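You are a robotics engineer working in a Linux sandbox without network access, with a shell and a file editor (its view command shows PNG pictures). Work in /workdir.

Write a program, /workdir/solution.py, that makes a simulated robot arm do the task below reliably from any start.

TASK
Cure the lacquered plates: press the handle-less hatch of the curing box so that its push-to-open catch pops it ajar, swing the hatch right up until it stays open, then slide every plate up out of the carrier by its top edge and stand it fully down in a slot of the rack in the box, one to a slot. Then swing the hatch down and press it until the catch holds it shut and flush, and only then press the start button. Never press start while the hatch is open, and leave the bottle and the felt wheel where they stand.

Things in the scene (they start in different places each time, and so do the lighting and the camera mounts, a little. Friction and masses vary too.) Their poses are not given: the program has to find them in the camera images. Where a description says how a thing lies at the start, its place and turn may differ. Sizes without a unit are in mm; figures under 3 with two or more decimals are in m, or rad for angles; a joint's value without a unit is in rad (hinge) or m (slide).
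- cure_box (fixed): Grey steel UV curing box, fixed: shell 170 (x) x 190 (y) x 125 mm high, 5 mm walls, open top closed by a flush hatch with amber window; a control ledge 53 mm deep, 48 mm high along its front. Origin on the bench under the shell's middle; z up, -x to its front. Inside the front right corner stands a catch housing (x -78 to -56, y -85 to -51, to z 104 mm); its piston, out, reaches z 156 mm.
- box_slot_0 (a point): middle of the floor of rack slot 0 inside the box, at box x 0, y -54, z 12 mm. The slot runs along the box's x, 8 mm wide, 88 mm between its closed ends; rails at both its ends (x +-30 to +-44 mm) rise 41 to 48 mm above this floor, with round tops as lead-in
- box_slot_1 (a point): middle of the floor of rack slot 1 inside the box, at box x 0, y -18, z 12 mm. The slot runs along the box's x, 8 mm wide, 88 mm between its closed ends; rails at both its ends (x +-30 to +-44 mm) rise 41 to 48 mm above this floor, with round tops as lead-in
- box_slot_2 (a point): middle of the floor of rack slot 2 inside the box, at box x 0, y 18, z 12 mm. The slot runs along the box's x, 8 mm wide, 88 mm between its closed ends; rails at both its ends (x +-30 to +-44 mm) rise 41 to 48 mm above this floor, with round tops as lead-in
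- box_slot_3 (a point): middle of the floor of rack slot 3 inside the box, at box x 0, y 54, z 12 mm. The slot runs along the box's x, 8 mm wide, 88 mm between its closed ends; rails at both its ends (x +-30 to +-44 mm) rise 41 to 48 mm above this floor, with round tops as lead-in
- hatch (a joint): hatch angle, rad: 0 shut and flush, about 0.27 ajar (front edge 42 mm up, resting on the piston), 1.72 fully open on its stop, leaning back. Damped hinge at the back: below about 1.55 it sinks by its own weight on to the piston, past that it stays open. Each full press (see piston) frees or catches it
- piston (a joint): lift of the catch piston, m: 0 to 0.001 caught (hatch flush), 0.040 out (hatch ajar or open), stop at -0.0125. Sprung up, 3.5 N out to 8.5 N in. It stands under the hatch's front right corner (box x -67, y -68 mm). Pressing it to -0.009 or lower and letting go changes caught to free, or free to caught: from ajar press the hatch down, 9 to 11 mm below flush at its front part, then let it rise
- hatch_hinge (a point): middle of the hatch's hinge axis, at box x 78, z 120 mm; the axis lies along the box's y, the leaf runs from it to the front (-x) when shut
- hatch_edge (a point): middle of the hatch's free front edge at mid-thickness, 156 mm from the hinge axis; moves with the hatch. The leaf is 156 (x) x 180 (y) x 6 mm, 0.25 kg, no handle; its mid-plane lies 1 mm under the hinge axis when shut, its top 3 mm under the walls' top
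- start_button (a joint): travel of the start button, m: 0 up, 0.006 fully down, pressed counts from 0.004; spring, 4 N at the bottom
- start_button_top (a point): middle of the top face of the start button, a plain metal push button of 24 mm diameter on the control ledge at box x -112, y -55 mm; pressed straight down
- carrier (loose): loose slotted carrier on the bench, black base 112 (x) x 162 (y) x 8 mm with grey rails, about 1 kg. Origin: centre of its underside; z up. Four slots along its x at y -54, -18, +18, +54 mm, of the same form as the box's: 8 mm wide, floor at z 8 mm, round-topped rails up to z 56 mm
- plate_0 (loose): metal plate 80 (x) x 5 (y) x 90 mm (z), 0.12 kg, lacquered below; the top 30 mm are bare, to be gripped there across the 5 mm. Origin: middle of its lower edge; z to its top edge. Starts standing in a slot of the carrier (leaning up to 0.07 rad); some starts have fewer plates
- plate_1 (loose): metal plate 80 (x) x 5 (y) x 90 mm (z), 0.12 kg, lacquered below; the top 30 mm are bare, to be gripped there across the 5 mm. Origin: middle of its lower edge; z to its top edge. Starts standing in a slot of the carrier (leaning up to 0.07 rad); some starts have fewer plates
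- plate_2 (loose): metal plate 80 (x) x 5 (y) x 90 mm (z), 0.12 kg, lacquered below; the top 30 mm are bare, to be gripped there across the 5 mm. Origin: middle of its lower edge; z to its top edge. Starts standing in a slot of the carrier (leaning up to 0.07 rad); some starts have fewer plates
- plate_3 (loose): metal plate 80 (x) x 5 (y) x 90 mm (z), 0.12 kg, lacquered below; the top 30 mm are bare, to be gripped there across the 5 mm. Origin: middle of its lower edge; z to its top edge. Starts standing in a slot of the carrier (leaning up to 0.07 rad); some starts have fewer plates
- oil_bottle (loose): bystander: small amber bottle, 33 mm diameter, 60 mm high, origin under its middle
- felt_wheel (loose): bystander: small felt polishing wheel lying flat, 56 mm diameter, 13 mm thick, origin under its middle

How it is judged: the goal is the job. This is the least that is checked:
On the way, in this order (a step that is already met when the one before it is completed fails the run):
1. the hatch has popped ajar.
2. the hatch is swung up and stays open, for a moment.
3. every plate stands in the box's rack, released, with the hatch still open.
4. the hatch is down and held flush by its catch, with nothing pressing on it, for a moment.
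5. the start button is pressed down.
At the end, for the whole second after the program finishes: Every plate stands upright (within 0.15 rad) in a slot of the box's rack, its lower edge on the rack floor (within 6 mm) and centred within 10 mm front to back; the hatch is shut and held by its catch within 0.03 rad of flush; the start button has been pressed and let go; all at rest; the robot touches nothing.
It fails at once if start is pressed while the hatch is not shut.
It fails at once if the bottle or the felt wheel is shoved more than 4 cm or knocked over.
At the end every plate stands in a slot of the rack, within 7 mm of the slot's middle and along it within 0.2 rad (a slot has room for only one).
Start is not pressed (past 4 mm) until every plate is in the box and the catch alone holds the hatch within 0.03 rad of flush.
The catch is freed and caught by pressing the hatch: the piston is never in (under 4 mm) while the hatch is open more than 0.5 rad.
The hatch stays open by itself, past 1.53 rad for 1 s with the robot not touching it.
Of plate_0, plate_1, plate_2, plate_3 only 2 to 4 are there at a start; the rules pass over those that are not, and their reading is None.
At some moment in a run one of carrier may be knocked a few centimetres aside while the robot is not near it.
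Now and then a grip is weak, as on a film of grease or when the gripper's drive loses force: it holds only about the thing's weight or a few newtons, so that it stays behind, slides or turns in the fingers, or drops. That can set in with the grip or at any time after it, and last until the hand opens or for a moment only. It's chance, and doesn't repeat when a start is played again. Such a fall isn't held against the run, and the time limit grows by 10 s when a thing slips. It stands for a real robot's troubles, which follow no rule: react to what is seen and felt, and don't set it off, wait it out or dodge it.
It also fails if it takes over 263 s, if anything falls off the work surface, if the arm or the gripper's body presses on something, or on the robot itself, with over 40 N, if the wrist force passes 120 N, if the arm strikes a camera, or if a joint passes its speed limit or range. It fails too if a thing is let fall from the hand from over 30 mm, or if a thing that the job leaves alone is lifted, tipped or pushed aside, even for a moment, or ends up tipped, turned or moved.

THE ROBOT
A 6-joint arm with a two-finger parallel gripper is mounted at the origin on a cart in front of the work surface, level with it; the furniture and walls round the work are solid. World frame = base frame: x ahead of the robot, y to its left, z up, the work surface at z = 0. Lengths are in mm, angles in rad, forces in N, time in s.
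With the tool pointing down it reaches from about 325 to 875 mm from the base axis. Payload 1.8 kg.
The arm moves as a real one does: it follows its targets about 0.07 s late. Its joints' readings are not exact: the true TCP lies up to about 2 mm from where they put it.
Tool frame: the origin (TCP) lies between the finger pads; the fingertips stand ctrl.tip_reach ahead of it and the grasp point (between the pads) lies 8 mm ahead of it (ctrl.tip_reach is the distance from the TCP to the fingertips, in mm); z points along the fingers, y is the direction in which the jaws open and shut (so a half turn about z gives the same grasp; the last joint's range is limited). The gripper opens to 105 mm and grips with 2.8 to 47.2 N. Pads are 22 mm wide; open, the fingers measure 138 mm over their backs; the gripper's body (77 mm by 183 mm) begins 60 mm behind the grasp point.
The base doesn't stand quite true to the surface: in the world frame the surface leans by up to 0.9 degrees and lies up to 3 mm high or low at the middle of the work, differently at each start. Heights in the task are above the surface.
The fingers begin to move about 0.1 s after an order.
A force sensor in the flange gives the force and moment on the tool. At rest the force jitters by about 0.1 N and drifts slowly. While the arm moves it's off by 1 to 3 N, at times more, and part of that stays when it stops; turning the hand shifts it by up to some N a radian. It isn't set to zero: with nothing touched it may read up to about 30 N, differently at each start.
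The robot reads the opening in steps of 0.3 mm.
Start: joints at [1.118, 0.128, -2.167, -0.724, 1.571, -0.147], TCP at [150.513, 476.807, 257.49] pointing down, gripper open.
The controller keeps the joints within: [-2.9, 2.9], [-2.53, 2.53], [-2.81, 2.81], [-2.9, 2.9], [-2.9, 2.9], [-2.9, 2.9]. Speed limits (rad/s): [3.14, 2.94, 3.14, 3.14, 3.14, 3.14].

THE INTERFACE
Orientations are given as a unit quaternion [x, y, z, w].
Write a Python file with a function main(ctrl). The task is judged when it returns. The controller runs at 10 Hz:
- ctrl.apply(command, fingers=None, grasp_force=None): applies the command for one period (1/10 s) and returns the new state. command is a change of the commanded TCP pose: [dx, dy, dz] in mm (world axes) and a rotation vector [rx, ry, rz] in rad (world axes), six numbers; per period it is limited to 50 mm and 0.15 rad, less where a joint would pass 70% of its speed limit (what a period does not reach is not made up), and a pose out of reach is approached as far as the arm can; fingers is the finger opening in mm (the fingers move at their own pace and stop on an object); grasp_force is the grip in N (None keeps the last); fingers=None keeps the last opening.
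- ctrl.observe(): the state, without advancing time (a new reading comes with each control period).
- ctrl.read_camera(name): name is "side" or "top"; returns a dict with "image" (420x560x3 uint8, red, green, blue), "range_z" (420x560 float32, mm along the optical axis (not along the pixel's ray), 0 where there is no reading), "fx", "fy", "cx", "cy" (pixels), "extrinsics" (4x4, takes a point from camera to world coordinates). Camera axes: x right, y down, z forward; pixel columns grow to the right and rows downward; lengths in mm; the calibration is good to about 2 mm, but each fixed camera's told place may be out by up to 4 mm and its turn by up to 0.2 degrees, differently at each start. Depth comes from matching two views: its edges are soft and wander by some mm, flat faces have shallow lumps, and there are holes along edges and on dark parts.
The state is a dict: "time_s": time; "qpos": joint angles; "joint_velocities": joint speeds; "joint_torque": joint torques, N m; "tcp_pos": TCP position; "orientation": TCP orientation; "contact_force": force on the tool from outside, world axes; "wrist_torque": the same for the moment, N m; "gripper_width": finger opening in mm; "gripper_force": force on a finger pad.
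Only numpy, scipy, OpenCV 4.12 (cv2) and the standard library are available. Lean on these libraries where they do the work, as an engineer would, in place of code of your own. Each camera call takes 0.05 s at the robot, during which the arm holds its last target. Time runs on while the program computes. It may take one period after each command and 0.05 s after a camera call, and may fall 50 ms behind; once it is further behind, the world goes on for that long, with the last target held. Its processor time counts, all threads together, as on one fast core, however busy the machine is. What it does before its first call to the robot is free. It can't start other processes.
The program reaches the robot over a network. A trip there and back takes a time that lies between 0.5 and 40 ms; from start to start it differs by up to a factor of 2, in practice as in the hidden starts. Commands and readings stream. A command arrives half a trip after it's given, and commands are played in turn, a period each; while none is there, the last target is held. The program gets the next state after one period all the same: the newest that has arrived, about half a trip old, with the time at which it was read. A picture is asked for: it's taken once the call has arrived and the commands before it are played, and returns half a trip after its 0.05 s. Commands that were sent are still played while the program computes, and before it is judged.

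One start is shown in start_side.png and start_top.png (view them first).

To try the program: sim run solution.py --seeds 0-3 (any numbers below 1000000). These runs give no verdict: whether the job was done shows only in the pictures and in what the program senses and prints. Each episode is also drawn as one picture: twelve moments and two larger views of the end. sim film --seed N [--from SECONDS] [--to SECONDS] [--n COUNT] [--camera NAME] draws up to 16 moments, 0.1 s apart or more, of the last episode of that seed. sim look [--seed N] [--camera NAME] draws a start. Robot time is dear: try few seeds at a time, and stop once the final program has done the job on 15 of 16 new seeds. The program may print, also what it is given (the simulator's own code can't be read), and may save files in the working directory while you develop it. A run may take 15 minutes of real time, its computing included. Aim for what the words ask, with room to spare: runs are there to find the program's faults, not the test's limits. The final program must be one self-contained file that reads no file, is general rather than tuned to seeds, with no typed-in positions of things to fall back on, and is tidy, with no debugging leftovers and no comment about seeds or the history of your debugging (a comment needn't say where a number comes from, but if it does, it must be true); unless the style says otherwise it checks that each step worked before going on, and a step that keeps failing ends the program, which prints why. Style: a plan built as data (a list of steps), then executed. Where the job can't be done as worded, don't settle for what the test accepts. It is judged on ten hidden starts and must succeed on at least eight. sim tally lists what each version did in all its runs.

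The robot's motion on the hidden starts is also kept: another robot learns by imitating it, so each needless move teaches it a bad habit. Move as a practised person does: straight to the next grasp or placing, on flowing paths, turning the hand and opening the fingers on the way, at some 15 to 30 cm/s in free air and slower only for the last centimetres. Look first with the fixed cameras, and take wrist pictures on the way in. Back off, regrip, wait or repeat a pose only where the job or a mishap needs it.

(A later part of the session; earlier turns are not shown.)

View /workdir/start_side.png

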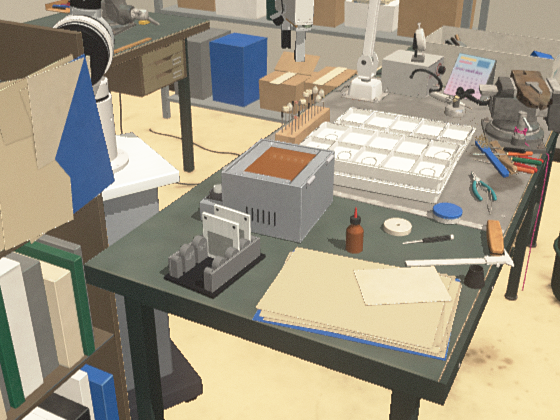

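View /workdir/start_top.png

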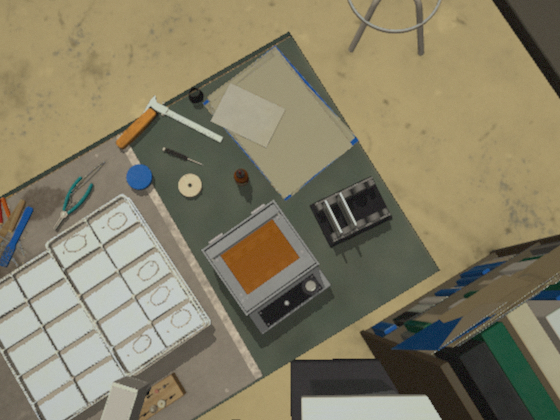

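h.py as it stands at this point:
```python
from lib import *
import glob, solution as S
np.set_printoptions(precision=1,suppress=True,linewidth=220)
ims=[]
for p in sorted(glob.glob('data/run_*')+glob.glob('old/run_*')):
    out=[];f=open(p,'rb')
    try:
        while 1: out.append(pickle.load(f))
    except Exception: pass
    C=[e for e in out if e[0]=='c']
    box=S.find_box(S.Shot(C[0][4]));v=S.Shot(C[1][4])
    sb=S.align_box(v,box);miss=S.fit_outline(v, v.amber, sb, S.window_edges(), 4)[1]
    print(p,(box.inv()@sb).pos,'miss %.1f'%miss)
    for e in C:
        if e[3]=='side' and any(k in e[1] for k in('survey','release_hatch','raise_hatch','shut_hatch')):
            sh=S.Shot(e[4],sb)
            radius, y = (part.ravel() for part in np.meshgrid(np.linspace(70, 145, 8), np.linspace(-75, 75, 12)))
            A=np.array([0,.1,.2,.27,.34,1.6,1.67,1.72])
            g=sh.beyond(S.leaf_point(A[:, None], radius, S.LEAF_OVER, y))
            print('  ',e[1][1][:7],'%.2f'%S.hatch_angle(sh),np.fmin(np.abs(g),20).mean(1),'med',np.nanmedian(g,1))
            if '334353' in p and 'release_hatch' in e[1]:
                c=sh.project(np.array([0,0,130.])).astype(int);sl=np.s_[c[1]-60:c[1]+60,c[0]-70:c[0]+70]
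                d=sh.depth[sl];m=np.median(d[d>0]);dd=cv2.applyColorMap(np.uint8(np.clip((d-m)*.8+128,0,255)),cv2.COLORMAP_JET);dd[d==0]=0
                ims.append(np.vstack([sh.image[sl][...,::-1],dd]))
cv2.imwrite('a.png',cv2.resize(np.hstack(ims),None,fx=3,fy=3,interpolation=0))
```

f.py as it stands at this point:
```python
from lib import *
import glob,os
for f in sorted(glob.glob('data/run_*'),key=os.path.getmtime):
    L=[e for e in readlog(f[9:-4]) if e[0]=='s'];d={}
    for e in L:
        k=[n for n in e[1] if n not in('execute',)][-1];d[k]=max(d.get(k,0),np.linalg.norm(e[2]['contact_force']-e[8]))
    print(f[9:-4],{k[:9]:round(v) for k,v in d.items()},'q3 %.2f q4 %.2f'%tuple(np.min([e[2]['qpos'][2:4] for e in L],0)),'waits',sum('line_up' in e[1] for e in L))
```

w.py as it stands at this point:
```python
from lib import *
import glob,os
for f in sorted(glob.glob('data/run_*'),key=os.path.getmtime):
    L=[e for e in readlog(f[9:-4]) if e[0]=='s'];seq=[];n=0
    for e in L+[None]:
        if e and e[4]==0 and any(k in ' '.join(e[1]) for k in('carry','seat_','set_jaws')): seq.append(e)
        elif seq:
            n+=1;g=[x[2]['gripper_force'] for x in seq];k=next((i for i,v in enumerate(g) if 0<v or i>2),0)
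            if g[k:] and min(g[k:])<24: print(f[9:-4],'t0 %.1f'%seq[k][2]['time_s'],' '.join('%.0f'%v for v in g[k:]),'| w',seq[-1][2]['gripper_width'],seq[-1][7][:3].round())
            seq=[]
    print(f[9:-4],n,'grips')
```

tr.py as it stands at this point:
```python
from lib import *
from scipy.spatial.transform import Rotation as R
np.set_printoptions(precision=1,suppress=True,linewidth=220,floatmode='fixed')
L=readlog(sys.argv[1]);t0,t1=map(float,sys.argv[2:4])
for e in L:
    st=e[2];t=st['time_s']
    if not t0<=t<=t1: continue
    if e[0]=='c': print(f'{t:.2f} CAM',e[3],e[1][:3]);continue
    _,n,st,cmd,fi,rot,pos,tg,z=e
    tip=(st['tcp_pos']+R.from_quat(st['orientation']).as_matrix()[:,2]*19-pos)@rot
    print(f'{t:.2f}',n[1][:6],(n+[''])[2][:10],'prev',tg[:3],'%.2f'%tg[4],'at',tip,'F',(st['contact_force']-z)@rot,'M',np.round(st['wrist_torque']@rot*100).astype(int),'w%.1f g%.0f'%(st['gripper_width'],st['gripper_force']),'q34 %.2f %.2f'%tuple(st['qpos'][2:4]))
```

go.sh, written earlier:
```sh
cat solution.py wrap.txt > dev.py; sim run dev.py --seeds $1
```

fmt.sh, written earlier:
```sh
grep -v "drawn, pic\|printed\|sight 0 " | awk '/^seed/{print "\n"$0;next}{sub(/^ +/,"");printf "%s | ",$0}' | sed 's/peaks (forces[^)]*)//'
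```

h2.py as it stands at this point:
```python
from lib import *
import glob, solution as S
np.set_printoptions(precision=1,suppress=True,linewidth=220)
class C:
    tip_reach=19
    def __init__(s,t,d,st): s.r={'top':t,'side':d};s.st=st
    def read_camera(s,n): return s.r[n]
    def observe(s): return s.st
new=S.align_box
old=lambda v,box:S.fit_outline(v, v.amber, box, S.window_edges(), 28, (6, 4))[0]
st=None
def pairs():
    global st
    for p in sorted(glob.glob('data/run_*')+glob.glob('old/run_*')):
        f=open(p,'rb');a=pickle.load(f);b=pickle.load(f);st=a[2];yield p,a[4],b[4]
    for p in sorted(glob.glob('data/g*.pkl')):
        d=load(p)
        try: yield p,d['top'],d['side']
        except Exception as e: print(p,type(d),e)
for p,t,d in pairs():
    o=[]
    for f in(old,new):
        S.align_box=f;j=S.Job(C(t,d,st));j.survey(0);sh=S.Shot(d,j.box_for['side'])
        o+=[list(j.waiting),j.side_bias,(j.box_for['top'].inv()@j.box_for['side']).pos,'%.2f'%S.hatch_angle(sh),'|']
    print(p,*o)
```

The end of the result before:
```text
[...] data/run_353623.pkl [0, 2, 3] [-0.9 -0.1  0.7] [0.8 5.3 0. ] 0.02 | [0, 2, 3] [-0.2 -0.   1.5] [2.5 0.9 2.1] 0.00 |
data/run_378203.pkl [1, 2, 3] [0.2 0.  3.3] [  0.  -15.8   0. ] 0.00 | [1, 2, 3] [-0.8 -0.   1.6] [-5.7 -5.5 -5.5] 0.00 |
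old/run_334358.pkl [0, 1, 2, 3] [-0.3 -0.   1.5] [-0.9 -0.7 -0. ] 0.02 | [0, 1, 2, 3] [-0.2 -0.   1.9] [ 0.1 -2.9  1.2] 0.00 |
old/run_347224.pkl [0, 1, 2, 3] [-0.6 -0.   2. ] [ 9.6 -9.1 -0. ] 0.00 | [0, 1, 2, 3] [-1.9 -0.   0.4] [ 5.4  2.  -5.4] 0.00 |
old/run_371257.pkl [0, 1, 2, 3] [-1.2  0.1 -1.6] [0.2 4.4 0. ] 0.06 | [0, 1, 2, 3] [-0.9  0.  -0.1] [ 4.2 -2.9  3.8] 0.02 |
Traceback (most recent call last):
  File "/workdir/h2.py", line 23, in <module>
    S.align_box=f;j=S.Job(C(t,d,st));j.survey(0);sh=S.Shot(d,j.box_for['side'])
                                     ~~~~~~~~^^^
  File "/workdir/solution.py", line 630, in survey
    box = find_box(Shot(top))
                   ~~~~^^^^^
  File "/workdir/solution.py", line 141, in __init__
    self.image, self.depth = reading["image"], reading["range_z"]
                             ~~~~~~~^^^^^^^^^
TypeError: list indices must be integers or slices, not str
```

```bash
cd /workdir && sed -i "s/yield p,d\['top'\],d\['side'\]/yield p,d['top'][0],d['side'][0]/" h2.py && python3 h2.py | tail -8; rm -f old/*; mv data/run_* old/; sh go.sh 104-107 | sh fmt.sh
```

```text
data/g0.pkl [0, 2, 3] [-0.6 -0.1  0.2] [-1.2  2.8 -0. ] 0.00 | [0, 2, 3] [-0.9 -0.1 -0. ] [-3.2  6.  -1.8] 0.02 |
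data/g1.pkl [0, 1, 2, 3] [-0.5  0.   1.4] [ 2.2 -6.3  0. ] 0.00 | [0, 1, 2, 3] [-0.7  0.   0.7] [ 1.  -3.  -1.7] 0.00 |
data/g2.pkl [0, 1, 2, 3] [ 0.5 -0.1  2.4] [ 1.1 -3.6  0. ] 0.00 | [0, 1, 2, 3] [-0.3  0.1  1.8] [-0.9 -0.4 -1.8] 0.00 |
data/g3.pkl [0, 1, 2] [-0.5  0.1  1.6] [4.6 3.7 0. ] 0.00 | [0, 1, 2] [-0.6  0.1  1.3] [ 3.2  6.8 -1.6] 0.00 |
data/g4.pkl [1, 2, 3] [-1.6  0.2 -0.3] [ 0.3 -4.1 -0. ] 0.00 | [1, 2, 3] [-1.5  0.2 -1.5] [-2.7  0.7 -2.7] 0.00 |
data/g5.pkl [0, 1, 2, 3] [-2.7  0.5 -1. ] [-7.3  9.   0. ] 0.04 | [0, 1, 2, 3] [-0.5  0.1  1.3] [-1.9 -1.2  5.3] 0.00 |
data/g6.pkl [0, 2, 3] [-0.5 -0.1  1.5] [10.4 -4.8  0. ] 0.00 | [0, 2, 3] [-1.7 -0.3 -0.2] [ 4.5  7.1 -6.5] 0.00 |
data/g7.pkl [0, 1, 2] [-0.4 -0.   1.4] [-3.8  3.   0. ] 0.00 | [0, 1, 2] [-0.4 -0.   0.5] [-5.6  6.4 -1.8] 0.00 |

seed 104: ran (36.78 s, 0.34 s of it while the program computed)
: {'wrist_N': 21.28, 'joint_speed': 0.56} | LOG 359013 | box [489. 262.  -1.] plates [0, 2, 3] bias [-0.9 -0.1  1. ] | catch 112.4 9N | sight 0.4 [-1.38 -0.14  0.01] 0.52 | seat 2 [-0.   0.4 -0.8] tilt -0.10 z 75 | sight 0.4 [-1.63 -0.42  0.  ] 0.79 | seat 1 [ 0.1  0.3 -0.7] tilt -0.10 z 75 | sight 0.4 [-1.23 -0.16  0.01] 0.65 | KNOCK [-25.  39.   0.] | seat 0 [ 0.   0.3 -0.7] tilt -0.10 z 75 | catch 112.4 8N | The plates are in the box, the hatch is shut and start has been pressed. | 
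seed 105: ran (30.25 s, 0.28 s of it while the program computed)
: {'wrist_N': 23.09, 'joint_speed': 0.62} | LOG 369120 | box [468. 255.   2.] plates [0, 2] bias [-1.4 -0.   1.6] | catch 112.4 9N | sight 0.4 [-1.36  0.82  0.  ] 0.81 | seat 1 [-0.2  0.3 -2.2] tilt -0.10 z 74 | sight 0.4 [-2.45  1.65  0.  ] 0.7 | seat 0 [-0.1  0.2 -2.2] tilt -0.10 z 74 | catch 112.4 8N | The plates are in the box, the hatch is shut and start has been pressed. | 
seed 106: ran (36.6 s, 0.32 s of it while the program computed)
: {'wrist_N': 16.85, 'joint_speed': 0.59} | LOG 327239 | box [470. 283.  -4.] plates [0, 1, 2] bias [0.1 0.  1.4] | catch 112.4 10N | sight 0.4 [-1.15 -0.14 -0.  ] 0.67 | seat 2 [-0.1  0.3 -0.9] tilt -0.10 z 75 | sight 0.4 [-0.38 -0.11  0.  ] 0.79 | seat 1 [-0.   0.3 -0.8] tilt -0.10 z 75 | sight 0.4 [-0.25  0.12  0.01] 0.63 | seat 0 [-0.   0.2 -0.8] tilt -0.10 z 75 | catch 112.7 9N | The plates are in the box, the hatch is shut and start has been pressed. | 
seed 107: ran (37.04 s, 0.38 s of it while the program computed)
: {'wrist_N': 22.26, 'joint_speed': 0.59} | LOG 357361 | box [463. 267.  -4.] plates [1, 2, 3] bias [-0.3 -0.1  1.5] | catch 112.3 9N | sight 0.4 [-1.02 -0.1  -0.  ] 0.85 | seat 2 [-0.8  0.4 -1.2] tilt -0.10 z 75 | sight 0.4 [-1.39 -0.98 -0.01] 0.8 | KNOCK [ -2. -30.   0.] | seat 1 [-0.7  0.4 -1.2] tilt -0.10 z 75 | sight 0.4 [-0.41 -0.69 -0.  ] 0.75 | seat 0 [-0.6  0.3 -1. ] tilt -0.10 z 75 | catch 112.3 9N | The plates are in the box, the hatch is shut and start has been pressed. | 4 run |
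```

```bash
cd /workdir && sh go.sh 108-111 | sh fmt.sh; python3 h.py | grep -o "^   [a-z_]* [0-9.]*" | tr -d '\n'; echo; python3 f.py
```

```text

seed 108: ran (36.83 s, 0.34 s of it while the program computed)
: {'wrist_N': 18.01, 'joint_speed': 0.54} | LOG 332902 | box [499. 274.   2.] plates [0, 1, 3] bias [0.2 0.  1.7] | catch 112.4 9N | sight 0.4 [-1.22 -0.25  0.02] 0.69 | seat 2 [ 0.3  0.3 -0.7] tilt -0.10 z 75 | The grip has gone weak. | sight 0.4 [ 0.7  -1.83  0.02] 0.82 | seat 1 [-0.3  0.3  1.6] tilt -0.10 z 80 | sight 0.4 [-0.39  0.11  0.01] 0.7 | seat 0 [ 0.2  0.2 -0.7] tilt -0.10 z 75 | catch 112.4 9N | The plates are in the box, the hatch is shut and start has been pressed. | 
seed 109: ran (29.96 s, 0.27 s of it while the program computed)
: {'wrist_N': 21.68, 'joint_speed': 0.6} | LOG 344405 | box [458. 275.  -1.] plates [0, 1] bias [-1.7 -0.   0. ] | catch 112.4 10N | sight 0.4 [-1.49  0.22  0.01] 0.82 | seat 1 [-0.1  1.  -0.8] tilt -0.10 z 75 | sight 0.4 [-1.38 -0.57  0.01] 0.65 | seat 0 [-0.   0.9 -0.8] tilt -0.10 z 75 | catch 112.4 7N | The plates are in the box, the hatch is shut and start has been pressed. | 
seed 110: ran (37.23 s, 0.35 s of it while the program computed)
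: {'wrist_N': 15.84, 'joint_speed': 0.57} | LOG 332667 | box [476. 276.  -1.] plates [1, 2, 3] bias [-0.7 -0.1  1.3] | catch 112.3 9N | sight 0.4 [-2.64 -0.28  0.  ] 0.84 | seat 2 [-0.8  0.4 -1.4] tilt -0.10 z 75 | sight 0.4 [-1.61  0.47 -0.  ] 0.78 | seat 1 [-0.3  0.3 -6.2] tilt -0.10 z 70 | sight 0.4 [-1.3   0.93  0.  ] 0.66 | seat 0 [-0.7  0.4 -1.4] tilt -0.10 z 75 | catch 112.4 9N | The plates are in the box, the hatch is shut and start has been pressed. | 
seed 111: ran (29.52 s, 0.26 s of it while the program computed)
: {'wrist_N': 22.42, 'joint_speed': 0.52} | LOG 381328 | box [499. 265. -10.] plates [0, 1] bias [0.9 0.1 1.8] | catch 112.6 10N | sight 0.4 [ 0.57 -0.29  0.  ] 0.83 | seat 1 [ 0.1  0.3 -0.7] tilt -0.10 z 75 | sight 0.4 [ 0.67 -0.15  0.  ] 0.65 | seat 0 [ 0.2  0.2 -0.6] tilt -0.10 z 76 | catch 112.4 8N | The plates are in the box, the hatch is shut and start has been pressed. | 4 run |    g 0.00   release 0.24   raise_h 1.66   shut_ha 0.00   g 0.02   release 0.26   raise_h 1.66   shut_ha 0.00   g 0.00   release 0.26   raise_h 1.64   shut_ha 0.00   g 0.00   release 0.26   raise_h 1.66   shut_ha 0.00   g 0.00   release 0.26   raise_h 1.64   shut_ha 0.00   g 0.00   release 0.26   raise_h 1.64   shut_ha 0.00   g 0.02   release 0.26   raise_h 1.68   shut_ha 0.02   g 0.00   release 0.28   raise_h 1.66   shut_ha 0.00   g 0.00   release 0.26   release 0.02   release 0.26   raise_h 1.66   shut_ha 0.02   g 0.02   release 0.28   raise_h 1.68   shut_ha 0.02   g 0.00   release 0.24   raise_h 1.62   shut_ha 0.00   g 0.00   release 0.24   raise_h 1.68   shut_ha 0.02
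359013 {'press_hat': 11, 'release_h': 10, 'raise_hat': 5, 'grip_plat': 4, 'carry_pla': 5, 'g': 16, 'shut_hatc': 14, 'press_sta': 23} q3 -2.67 q4 -2.35 waits 3
327239 {'press_hat': 12, 'release_h': 12, 'raise_hat': 4, 'grip_plat': 4, 'carry_pla': 4, 'g': 18, 'shut_hatc': 15, 'press_sta': 18} q3 -2.71 q4 -2.46 waits 3
357361 {'press_hat': 12, 'release_h': 11, 'raise_hat': 6, 'grip_plat': 6, 'carry_pla': 4, 'g': 18, 'shut_hatc': 14, 'press_sta': 23} q3 -2.74 q4 -2.43 waits 3
369120 {'press_hat': 13, 'release_h': 11, 'raise_hat': 5, 'grip_plat': 7, 'carry_pla': 3, 'g': 22, 'shut_hatc': 14, 'press_sta': 25} q3 -2.77 q4 -2.47 waits 2
344405 {'press_hat': 12, 'release_h': 11, 'raise_hat': 5, 'grip_plat': 3, 'carry_pla': 3, 'g': 17, 'shut_hatc': 13, 'press_sta': 23} q3 -2.73 q4 -2.45 waits 1
381328 {'press_hat': 12, 'release_h': 11, 'raise_hat': 5, 'grip_plat': 3, 'carry_pla': 3, 'g': 15, 'shut_hatc': 14, 'press_sta': 23} q3 -2.64 q4 -2.26 waits 2
332902 {'press_hat': 12, 'release_h': 11, 'raise_hat': 4, 'grip_plat': 4, 'carry_pla': 3, 'g': 16, 'shut_hatc': 15, 'press_sta': 19} q3 -2.64 q4 -2.34 waits 3
332667 {'press_hat': 11, 'release_h': 10, 'raise_hat': 3, 'grip_plat': 3, 'carry_pla': 4, 'g': 15, 'shut_hatc': 13, 'press_sta': 16} q3 -2.69 q4 -2.40 waits 3
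```

```bash
cd /workdir && python3 w.py | grep t0; python3 tr.py 332667 17.5 22 | cut -c1-150; ls pics | grep 110; sim film --seed 110 --from 27 --to 29 --n 2 --camera top
```

```text
357361 t0 24.2 25 25 21 20 20 20 20 20 20 20 20 20 20 20 20 20 20 20 20 20 20 20 20 20 20 20 20 20 20 20 20 20 20 20 20 20 | w 5.022 [ -4. -54.  75.]
332902 t0 17.4 25 25 25 25 25 25 25 25 25 25 25 25 25 25 25 25 25 25 25 15 47 47 47 47 47 47 47 47 47 47 47 47 47 | w 4.742999999999999 [ -2. -18.  80.]
332667 t0 17.3 25 25 22 21 21 21 21 21 21 21 21 21 21 21 21 21 21 21 21 21 21 21 21 21 21 21 21 21 21 21 21 21 21 21 21 21 21 21 | w 5.022 [ -2. -18.  70.]
17.59 move carry_plat prev [ -41.1 -209.5   82.9] -0.10 at [ -42.1 -208.5   81.8] F [-0.2 -0.4 -2.3] M [  0 -30 -13] w5.0 g21 q34 -2.08 -1.04
17.69 move carry_plat prev [ -41.1 -209.5   90.8] -0.10 at [ -43.5 -207.7   91.0] F [-0.6 -0.2 -2.6] M [ -1 -33 -13] w5.0 g21 q34 -2.08 -1.01
17.79 move carry_plat prev [ -41.1 -209.5  104.6] -0.10 at [ -44.5 -207.2  103.9] F [-1.2 -0.2 -2.8] M [-25 -30 -15] w5.0 g21 q34 -2.08 -0.97
17.89 move carry_plat prev [ -41.1 -209.5  119.1] -0.10 at [ -44.2 -207.3  119.8] F [-0.5 -0.6 -2.3] M [  0 -31 -14] w5.0 g21 q34 -2.07 -0.92
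17.99 move carry_plat prev [ -41.1 -209.5  138.0] -0.10 at [ -44.6 -207.1  138.4] F [ 0.5  0.7 -4.0] M [  0 -31 -14] w5.0 g21 q34 -2.05 -0.86
18.09 move carry_plat prev [ -41.1 -209.5  163.7] -0.10 at [ -44.4 -207.2  163.5] F [-0.2 -0.0 -1.5] M [ -1 -31 -13] w5.0 g21 q34 -2.03 -0.78
18.19 move carry_plat prev [ -40.7 -208.2  189.4] -0.10 at [ -43.3 -207.7  190.6] F [-1.9 -0.8 -1.0] M [-10 -27 -14] w5.0 g21 q34 -2.00 -0.71
18.29 move carry_plat prev [ -37.6 -199.9  206.3] -0.10 at [ -40.6 -202.5  209.1] F [-1.5 -1.2  0.1] M [-12 -27 -14] w5.0 g21 q34 -1.98 -0.65
18.39 move carry_plat prev [ -31.8 -183.6  214.9] -0.10 at [ -34.8 -186.7  216.8] F [-1.8 -1.9  0.2] M [ -7 -29 -15] w5.0 g21 q34 -1.97 -0.63
18.49 move carry_plat prev [ -23.0 -159.6  216.0] -0.10 at [ -26.3 -162.8  217.7] F [-2.3 -0.8 -1.0] M [ -3 -32 -15] w5.0 g21 q34 -1.96 -0.61
18.59 move carry_plat prev [ -13.9 -134.4  216.0] -0.10 at [ -16.9 -137.3  219.8] F [ 0.5 -0.5 -1.6] M [ -1 -34 -15] w5.0 g21 q34 -1.96 -0.61
18.69 move carry_plat prev [  -6.2 -108.6  216.0] -0.10 at [  -9.1 -111.5  220.4] F [ 0.2 -0.0 -2.0] M [ -3 -37 -15] w5.0 g21 q34 -1.95 -0.60
18.79 move carry_plat prev [ -2.1 -81.9 216.0] -0.10 at [ -4.5 -85.0 220.0] F [-0.7 -0.4 -1.6] M [ -3 -35 -16] w5.0 g21 q34 -1.95 -0.60
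18.89 move carry_plat prev [ -1.4 -55.0 216.0] -0.10 at [ -0.9 -59.6 219.9] F [ 0.0 -0.6 -1.4] M [  3 -40 -16] w5.0 g21 q34 -1.95 -0.60
18.99 move carry_plat prev [ -1.4 -33.8 212.2] -0.10 at [ -1.2 -38.9 216.8] F [-1.6  0.1 -0.5] M [  7 -29 -17] w5.0 g21 q34 -1.96 -0.61
19.09 move carry_plat prev [ -1.4 -21.8 200.3] -0.10 at [  0.3 -27.2 207.5] F [-1.1 -0.0 -0.9] M [  7 -32 -16] w5.0 g21 q34 -1.98 -0.65
19.19 move carry_plat prev [ -1.4 -18.0 179.7] -0.10 at [  0.1 -23.5 187.1] F [-0.7  1.1 -2.1] M [  1 -33 -15] w5.0 g21 q34 -2.00 -0.71
19.29 move carry_plat prev [ -1.4 -18.0 162.1] -0.10 at [ -1.2 -23.1 166.9] F [-0.3 -0.1 -2.1] M [ -4 -34 -14] w5.0 g21 q34 -2.02 -0.76
19.38 CAM side ['look', 'check_held', 'seat_plate']
19.54 move seat_plate prev [ -1.4 -18.0 152.1] -0.10 at [ -0.1 -21.6 155.3] F [-1.1 -0.1 -0.7] M [ -1 -34 -17] w5.0 g21 q34 -2.03 -0.80
19.64 move seat_plate prev [ -1.7 -18.0 144.5] -0.10 at [  0.6 -20.1 150.0] F [-1.4  0.1 -0.4] M [ -3 -35 -16] w5.0 g21 q34 -2.04 -0.83
19.74 move seat_plate prev [ -2.1 -18.0 136.7] -0.10 at [ -1.2 -18.8 138.6] F [-0.9  0.4 -0.7] M [ -3 -34 -15] w5.0 g21 q34 -2.05 -0.85
19.84 move seat_plate prev [ -2.4 -18.0 129.1] -0.10 at [ -2.2 -18.2 128.6] F [ 0.0  0.0 -0.8] M [ -4 -33 -15] w5.0 g21 q34 -2.06 -0.88
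19.94 move seat_plate prev [ -2.4 -18.0 121.7] -0.10 at [ -2.1 -17.9 120.9] F [ 0.3 -0.1 -0.2] M [ -6 -34 -15] w5.0 g21 q34 -2.06 -0.90
20.04 move seat_plate prev [ -2.4 -18.0 114.1] -0.10 at [ -1.9 -17.8 113.7] F [ 0.7 -0.3  0.4] M [ -3 -35 -14] w5.0 g21 q34 -2.07 -0.93
20.14 move seat_plate prev [ -2.4 -18.0 106.6] -0.10 at [ -1.8 -17.8 106.2] F [ 0.4  0.0 -0.5] M [ -4 -35 -14] w5.0 g21 q34 -2.07 -0.95
20.24 move seat_plate prev [ -2.4 -18.0  99.0] -0.10 at [ -1.9 -17.7  98.6] F [ 0.2 -0.3 -0.5] M [ -4 -32 -15] w5.0 g21 q34 -2.07 -0.97
20.34 move seat_plate prev [ -2.4 -18.0  91.4] -0.10 at [ -1.9 -17.7  90.9] F [-0.6  0.5  0.4] M [ -6 -34 -15] w5.0 g21 q34 -2.08 -0.99
20.44 move seat_plate prev [ -2.4 -18.0  83.9] -0.10 at [ -2.1 -17.6  83.4] F [-0.2 -0.2 -0.9] M [ -3 -34 -15] w5.0 g21 q34 -2.08 -1.01
20.54 creep_ seat_plate prev [ -2.4 -18.0  78.6] -0.10 at [ -2.6 -17.5  77.9] F [ 0.1 -0.0 -0.7] M [ -4 -35 -15] w5.0 g21 q34 -2.08 -1.03
20.64 creep_ seat_plate prev [ -2.4 -18.0  77.2] -0.10 at [ -2.3 -17.6  76.7] F [ 0.0 -0.7 -0.9] M [ -3 -34 -16] w5.0 g21 q34 -2.08 -1.03
20.74 creep_ seat_plate prev [ -2.4 -18.0  75.8] -0.10 at [ -1.6 -17.7  77.0] F [-0.0 -0.4 -0.5] M [ -3 -35 -15] w5.0 g21 q34 -2.08 -1.04
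20.84 creep_ seat_plate prev [ -2.4 -18.0  74.4] -0.10 at [ -1.1 -17.8  76.3] F [-0.5 -0.4  2.4] M [  1 -23 -16] w5.0 g21 q34 -2.08 -1.04
20.94 creep_ seat_plate prev [ -2.4 -18.0  73.0] -0.10 at [ -1.0 -17.8  74.8] F [ 0.5 -0.0  2.8] M [  5 -30 -16] w5.0 g21 q34 -2.08 -1.05
21.04 creep_ seat_plate prev [ -2.4 -18.0  71.6] -0.10 at [ -1.0 -17.8  73.1] F [-0.0 -0.4  2.6] M [  1 -31 -16] w5.0 g21 q34 -2.08 -1.05
21.14 creep_ seat_plate prev [ -2.4 -18.0  70.2] -0.10 at [ -1.5 -17.7  71.2] F [ 0.5 -0.8  2.8] M [-12 -37 -15] w5.0 g21 q34 -2.08 -1.05
21.23 CAM side ['look', 'sticks_up', 'seat_plate']
21.32 ease seat_plate prev [ -2.4 -18.0  68.8] -0.10 at [ -1.4 -17.7  70.1] F [-2.1 -0.1 10.3] M [  2  35 -16] w5.0 g25 q34 -2.08 -1.06
21.43 hold set_jaws prev [ -2.4 -18.0  70.1] -0.10 at [ -1.7 -17.7  69.8] F [ 0.1 -0.6  0.8] M [ -3 -33 -16] w12.6 g0 q34 -2.08 -1.06
21.52 hold set_jaws prev [ -2.4 -18.0  70.1] -0.10 at [ -1.6 -17.7  69.8] F [-0.1 -0.4  0.7] M [ -4 -32 -15] w18.1 g0 q34 -2.08 -1.06
21.60 CAM top ['look', 'seat_plate', 'g']
21.70 move grip_plate prev [ -2.4 -18.0  70.1] -0.10 at [ -2.7 -17.5  69.1] F [-0.1 -0.3 -0.1] M [ -5 -30 -15] w19.0 g0 q34 -2.08 -1.05
21.80 move grip_plate prev [ -2.4 -18.0  74.0] -0.10 at [ -4.8 -17.1  71.3] F [ 0.5 -0.4 -0.2] M [ -3 -32 -15] w19.0 g0 q34 -2.08 -1.04
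21.90 move grip_plate prev [ -2.4 -18.0  85.8] -0.10 at [ -6.6 -16.9  82.5] F [ 0.6 -0.2 -0.1] M [ -3 -32 -15] w19.0 g0 q34 -2.08 -1.00
22.00 move grip_plate prev [ -2.4 -18.0 100.7] -0.10 at [ -8.0 -16.7  98.1] F [ 0.4 -0.6 -0.9] M [ -2 -31 -14] w19.0 g0 q34 -2.08 -0.95
film_72_110.png
picture: /workdir/pics/part_2_110.png
```

View /workdir/pics/film_72_110.png

```bash
cd /workdir && sim run solution.py --seeds 112-115
```

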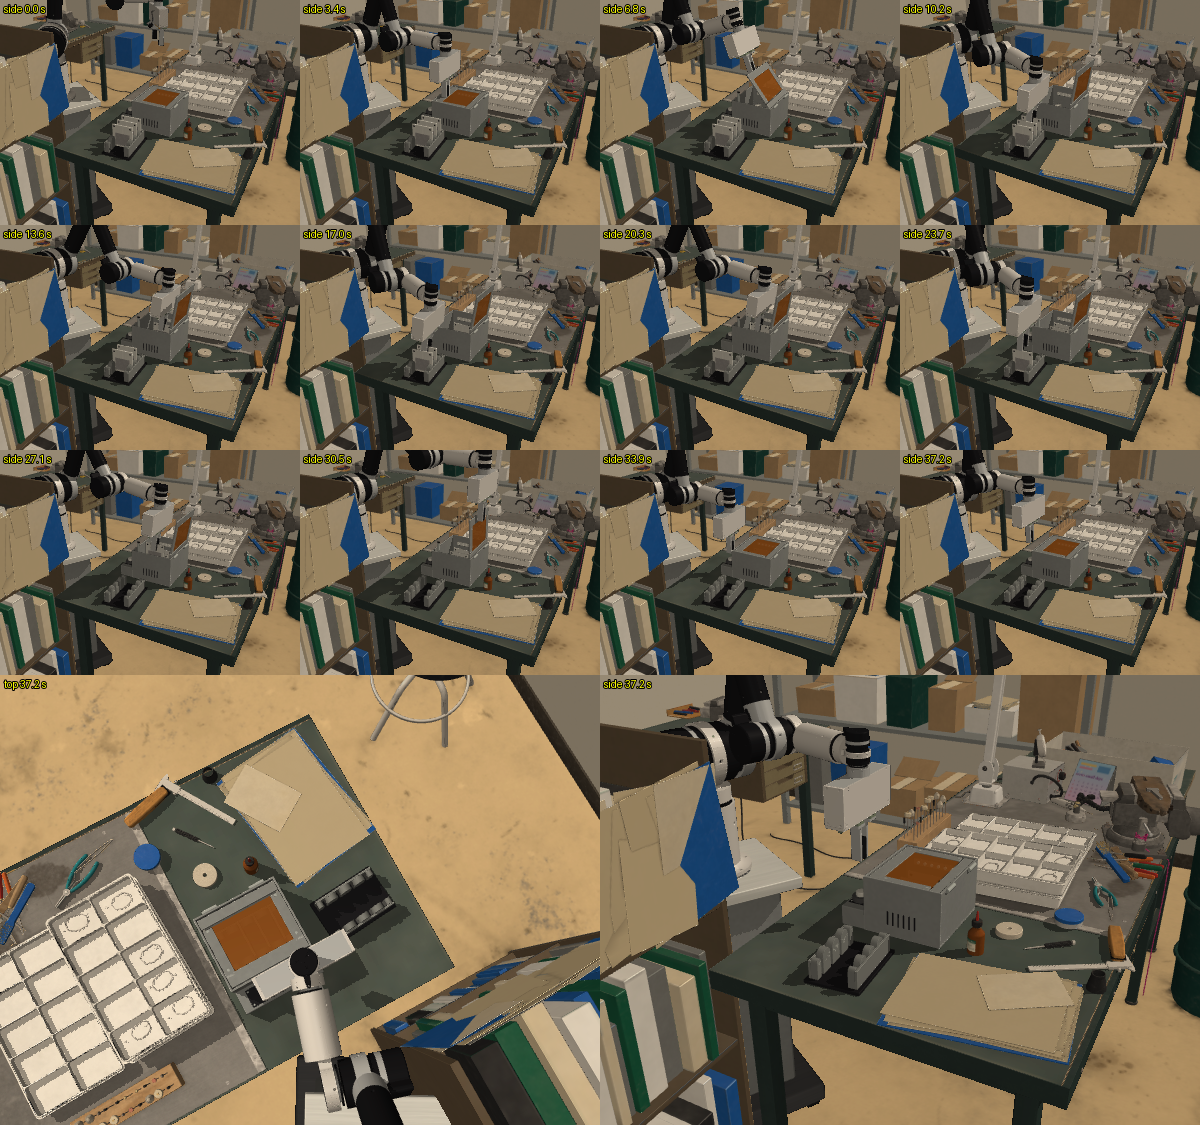

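```text
seed 112: ran (43.65 s, 0.38 s of it while the program computed)
  peaks (forces smoothed over 0.04 s; joint_speed as a share of its limit): {'wrist_N': 20.01, 'joint_speed': 0.62}
  printed:
    The plates are in the box, the hatch is shut and start has been pressed.
seed 113: ran (29.66 s, 0.22 s of it while the program computed)
  peaks (forces smoothed over 0.04 s; joint_speed as a share of its limit): {'wrist_N': 23.31, 'joint_speed': 0.63}
  printed:
    The plates are in the box, the hatch is shut and start has been pressed.
seed 114: ran (42.14 s, 0.21 s of it while the program computed)
  peaks (forces smoothed over 0.04 s; joint_speed as a share of its limit): {'wrist_N': 23.56, 'joint_speed': 0.58}
  printed:
    Could not grip plate 2 yet: the plate is not where it was.
    Could not grip plate 2 yet: the plate is not where it was.
    Could not grip plate 2 yet: the plate is not where it was.
    The grip has gone weak.
    The plates are in the box, the hatch is shut and start has been pressed.
seed 115: ran (45.6 s, 0.37 s of it while the program computed)
  peaks (forces smoothed over 0.04 s; joint_speed as a share of its limit): {'wrist_N': 25.01, 'joint_speed': 0.6}
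  printed:
    Could not grip plate 1 yet: the plate is not where it was.
    The plates are in the box, the hatch is shut and start has been pressed.
seed 112 drawn, picture: /workdir/pics/film_76_112.png
seed 113 drawn, picture: /workdir/pics/film_76_113.png
seed 114 drawn, picture: /workdir/pics/film_76_114.png
seed 115 drawn, picture: /workdir/pics/film_76_115.png
4 run
```

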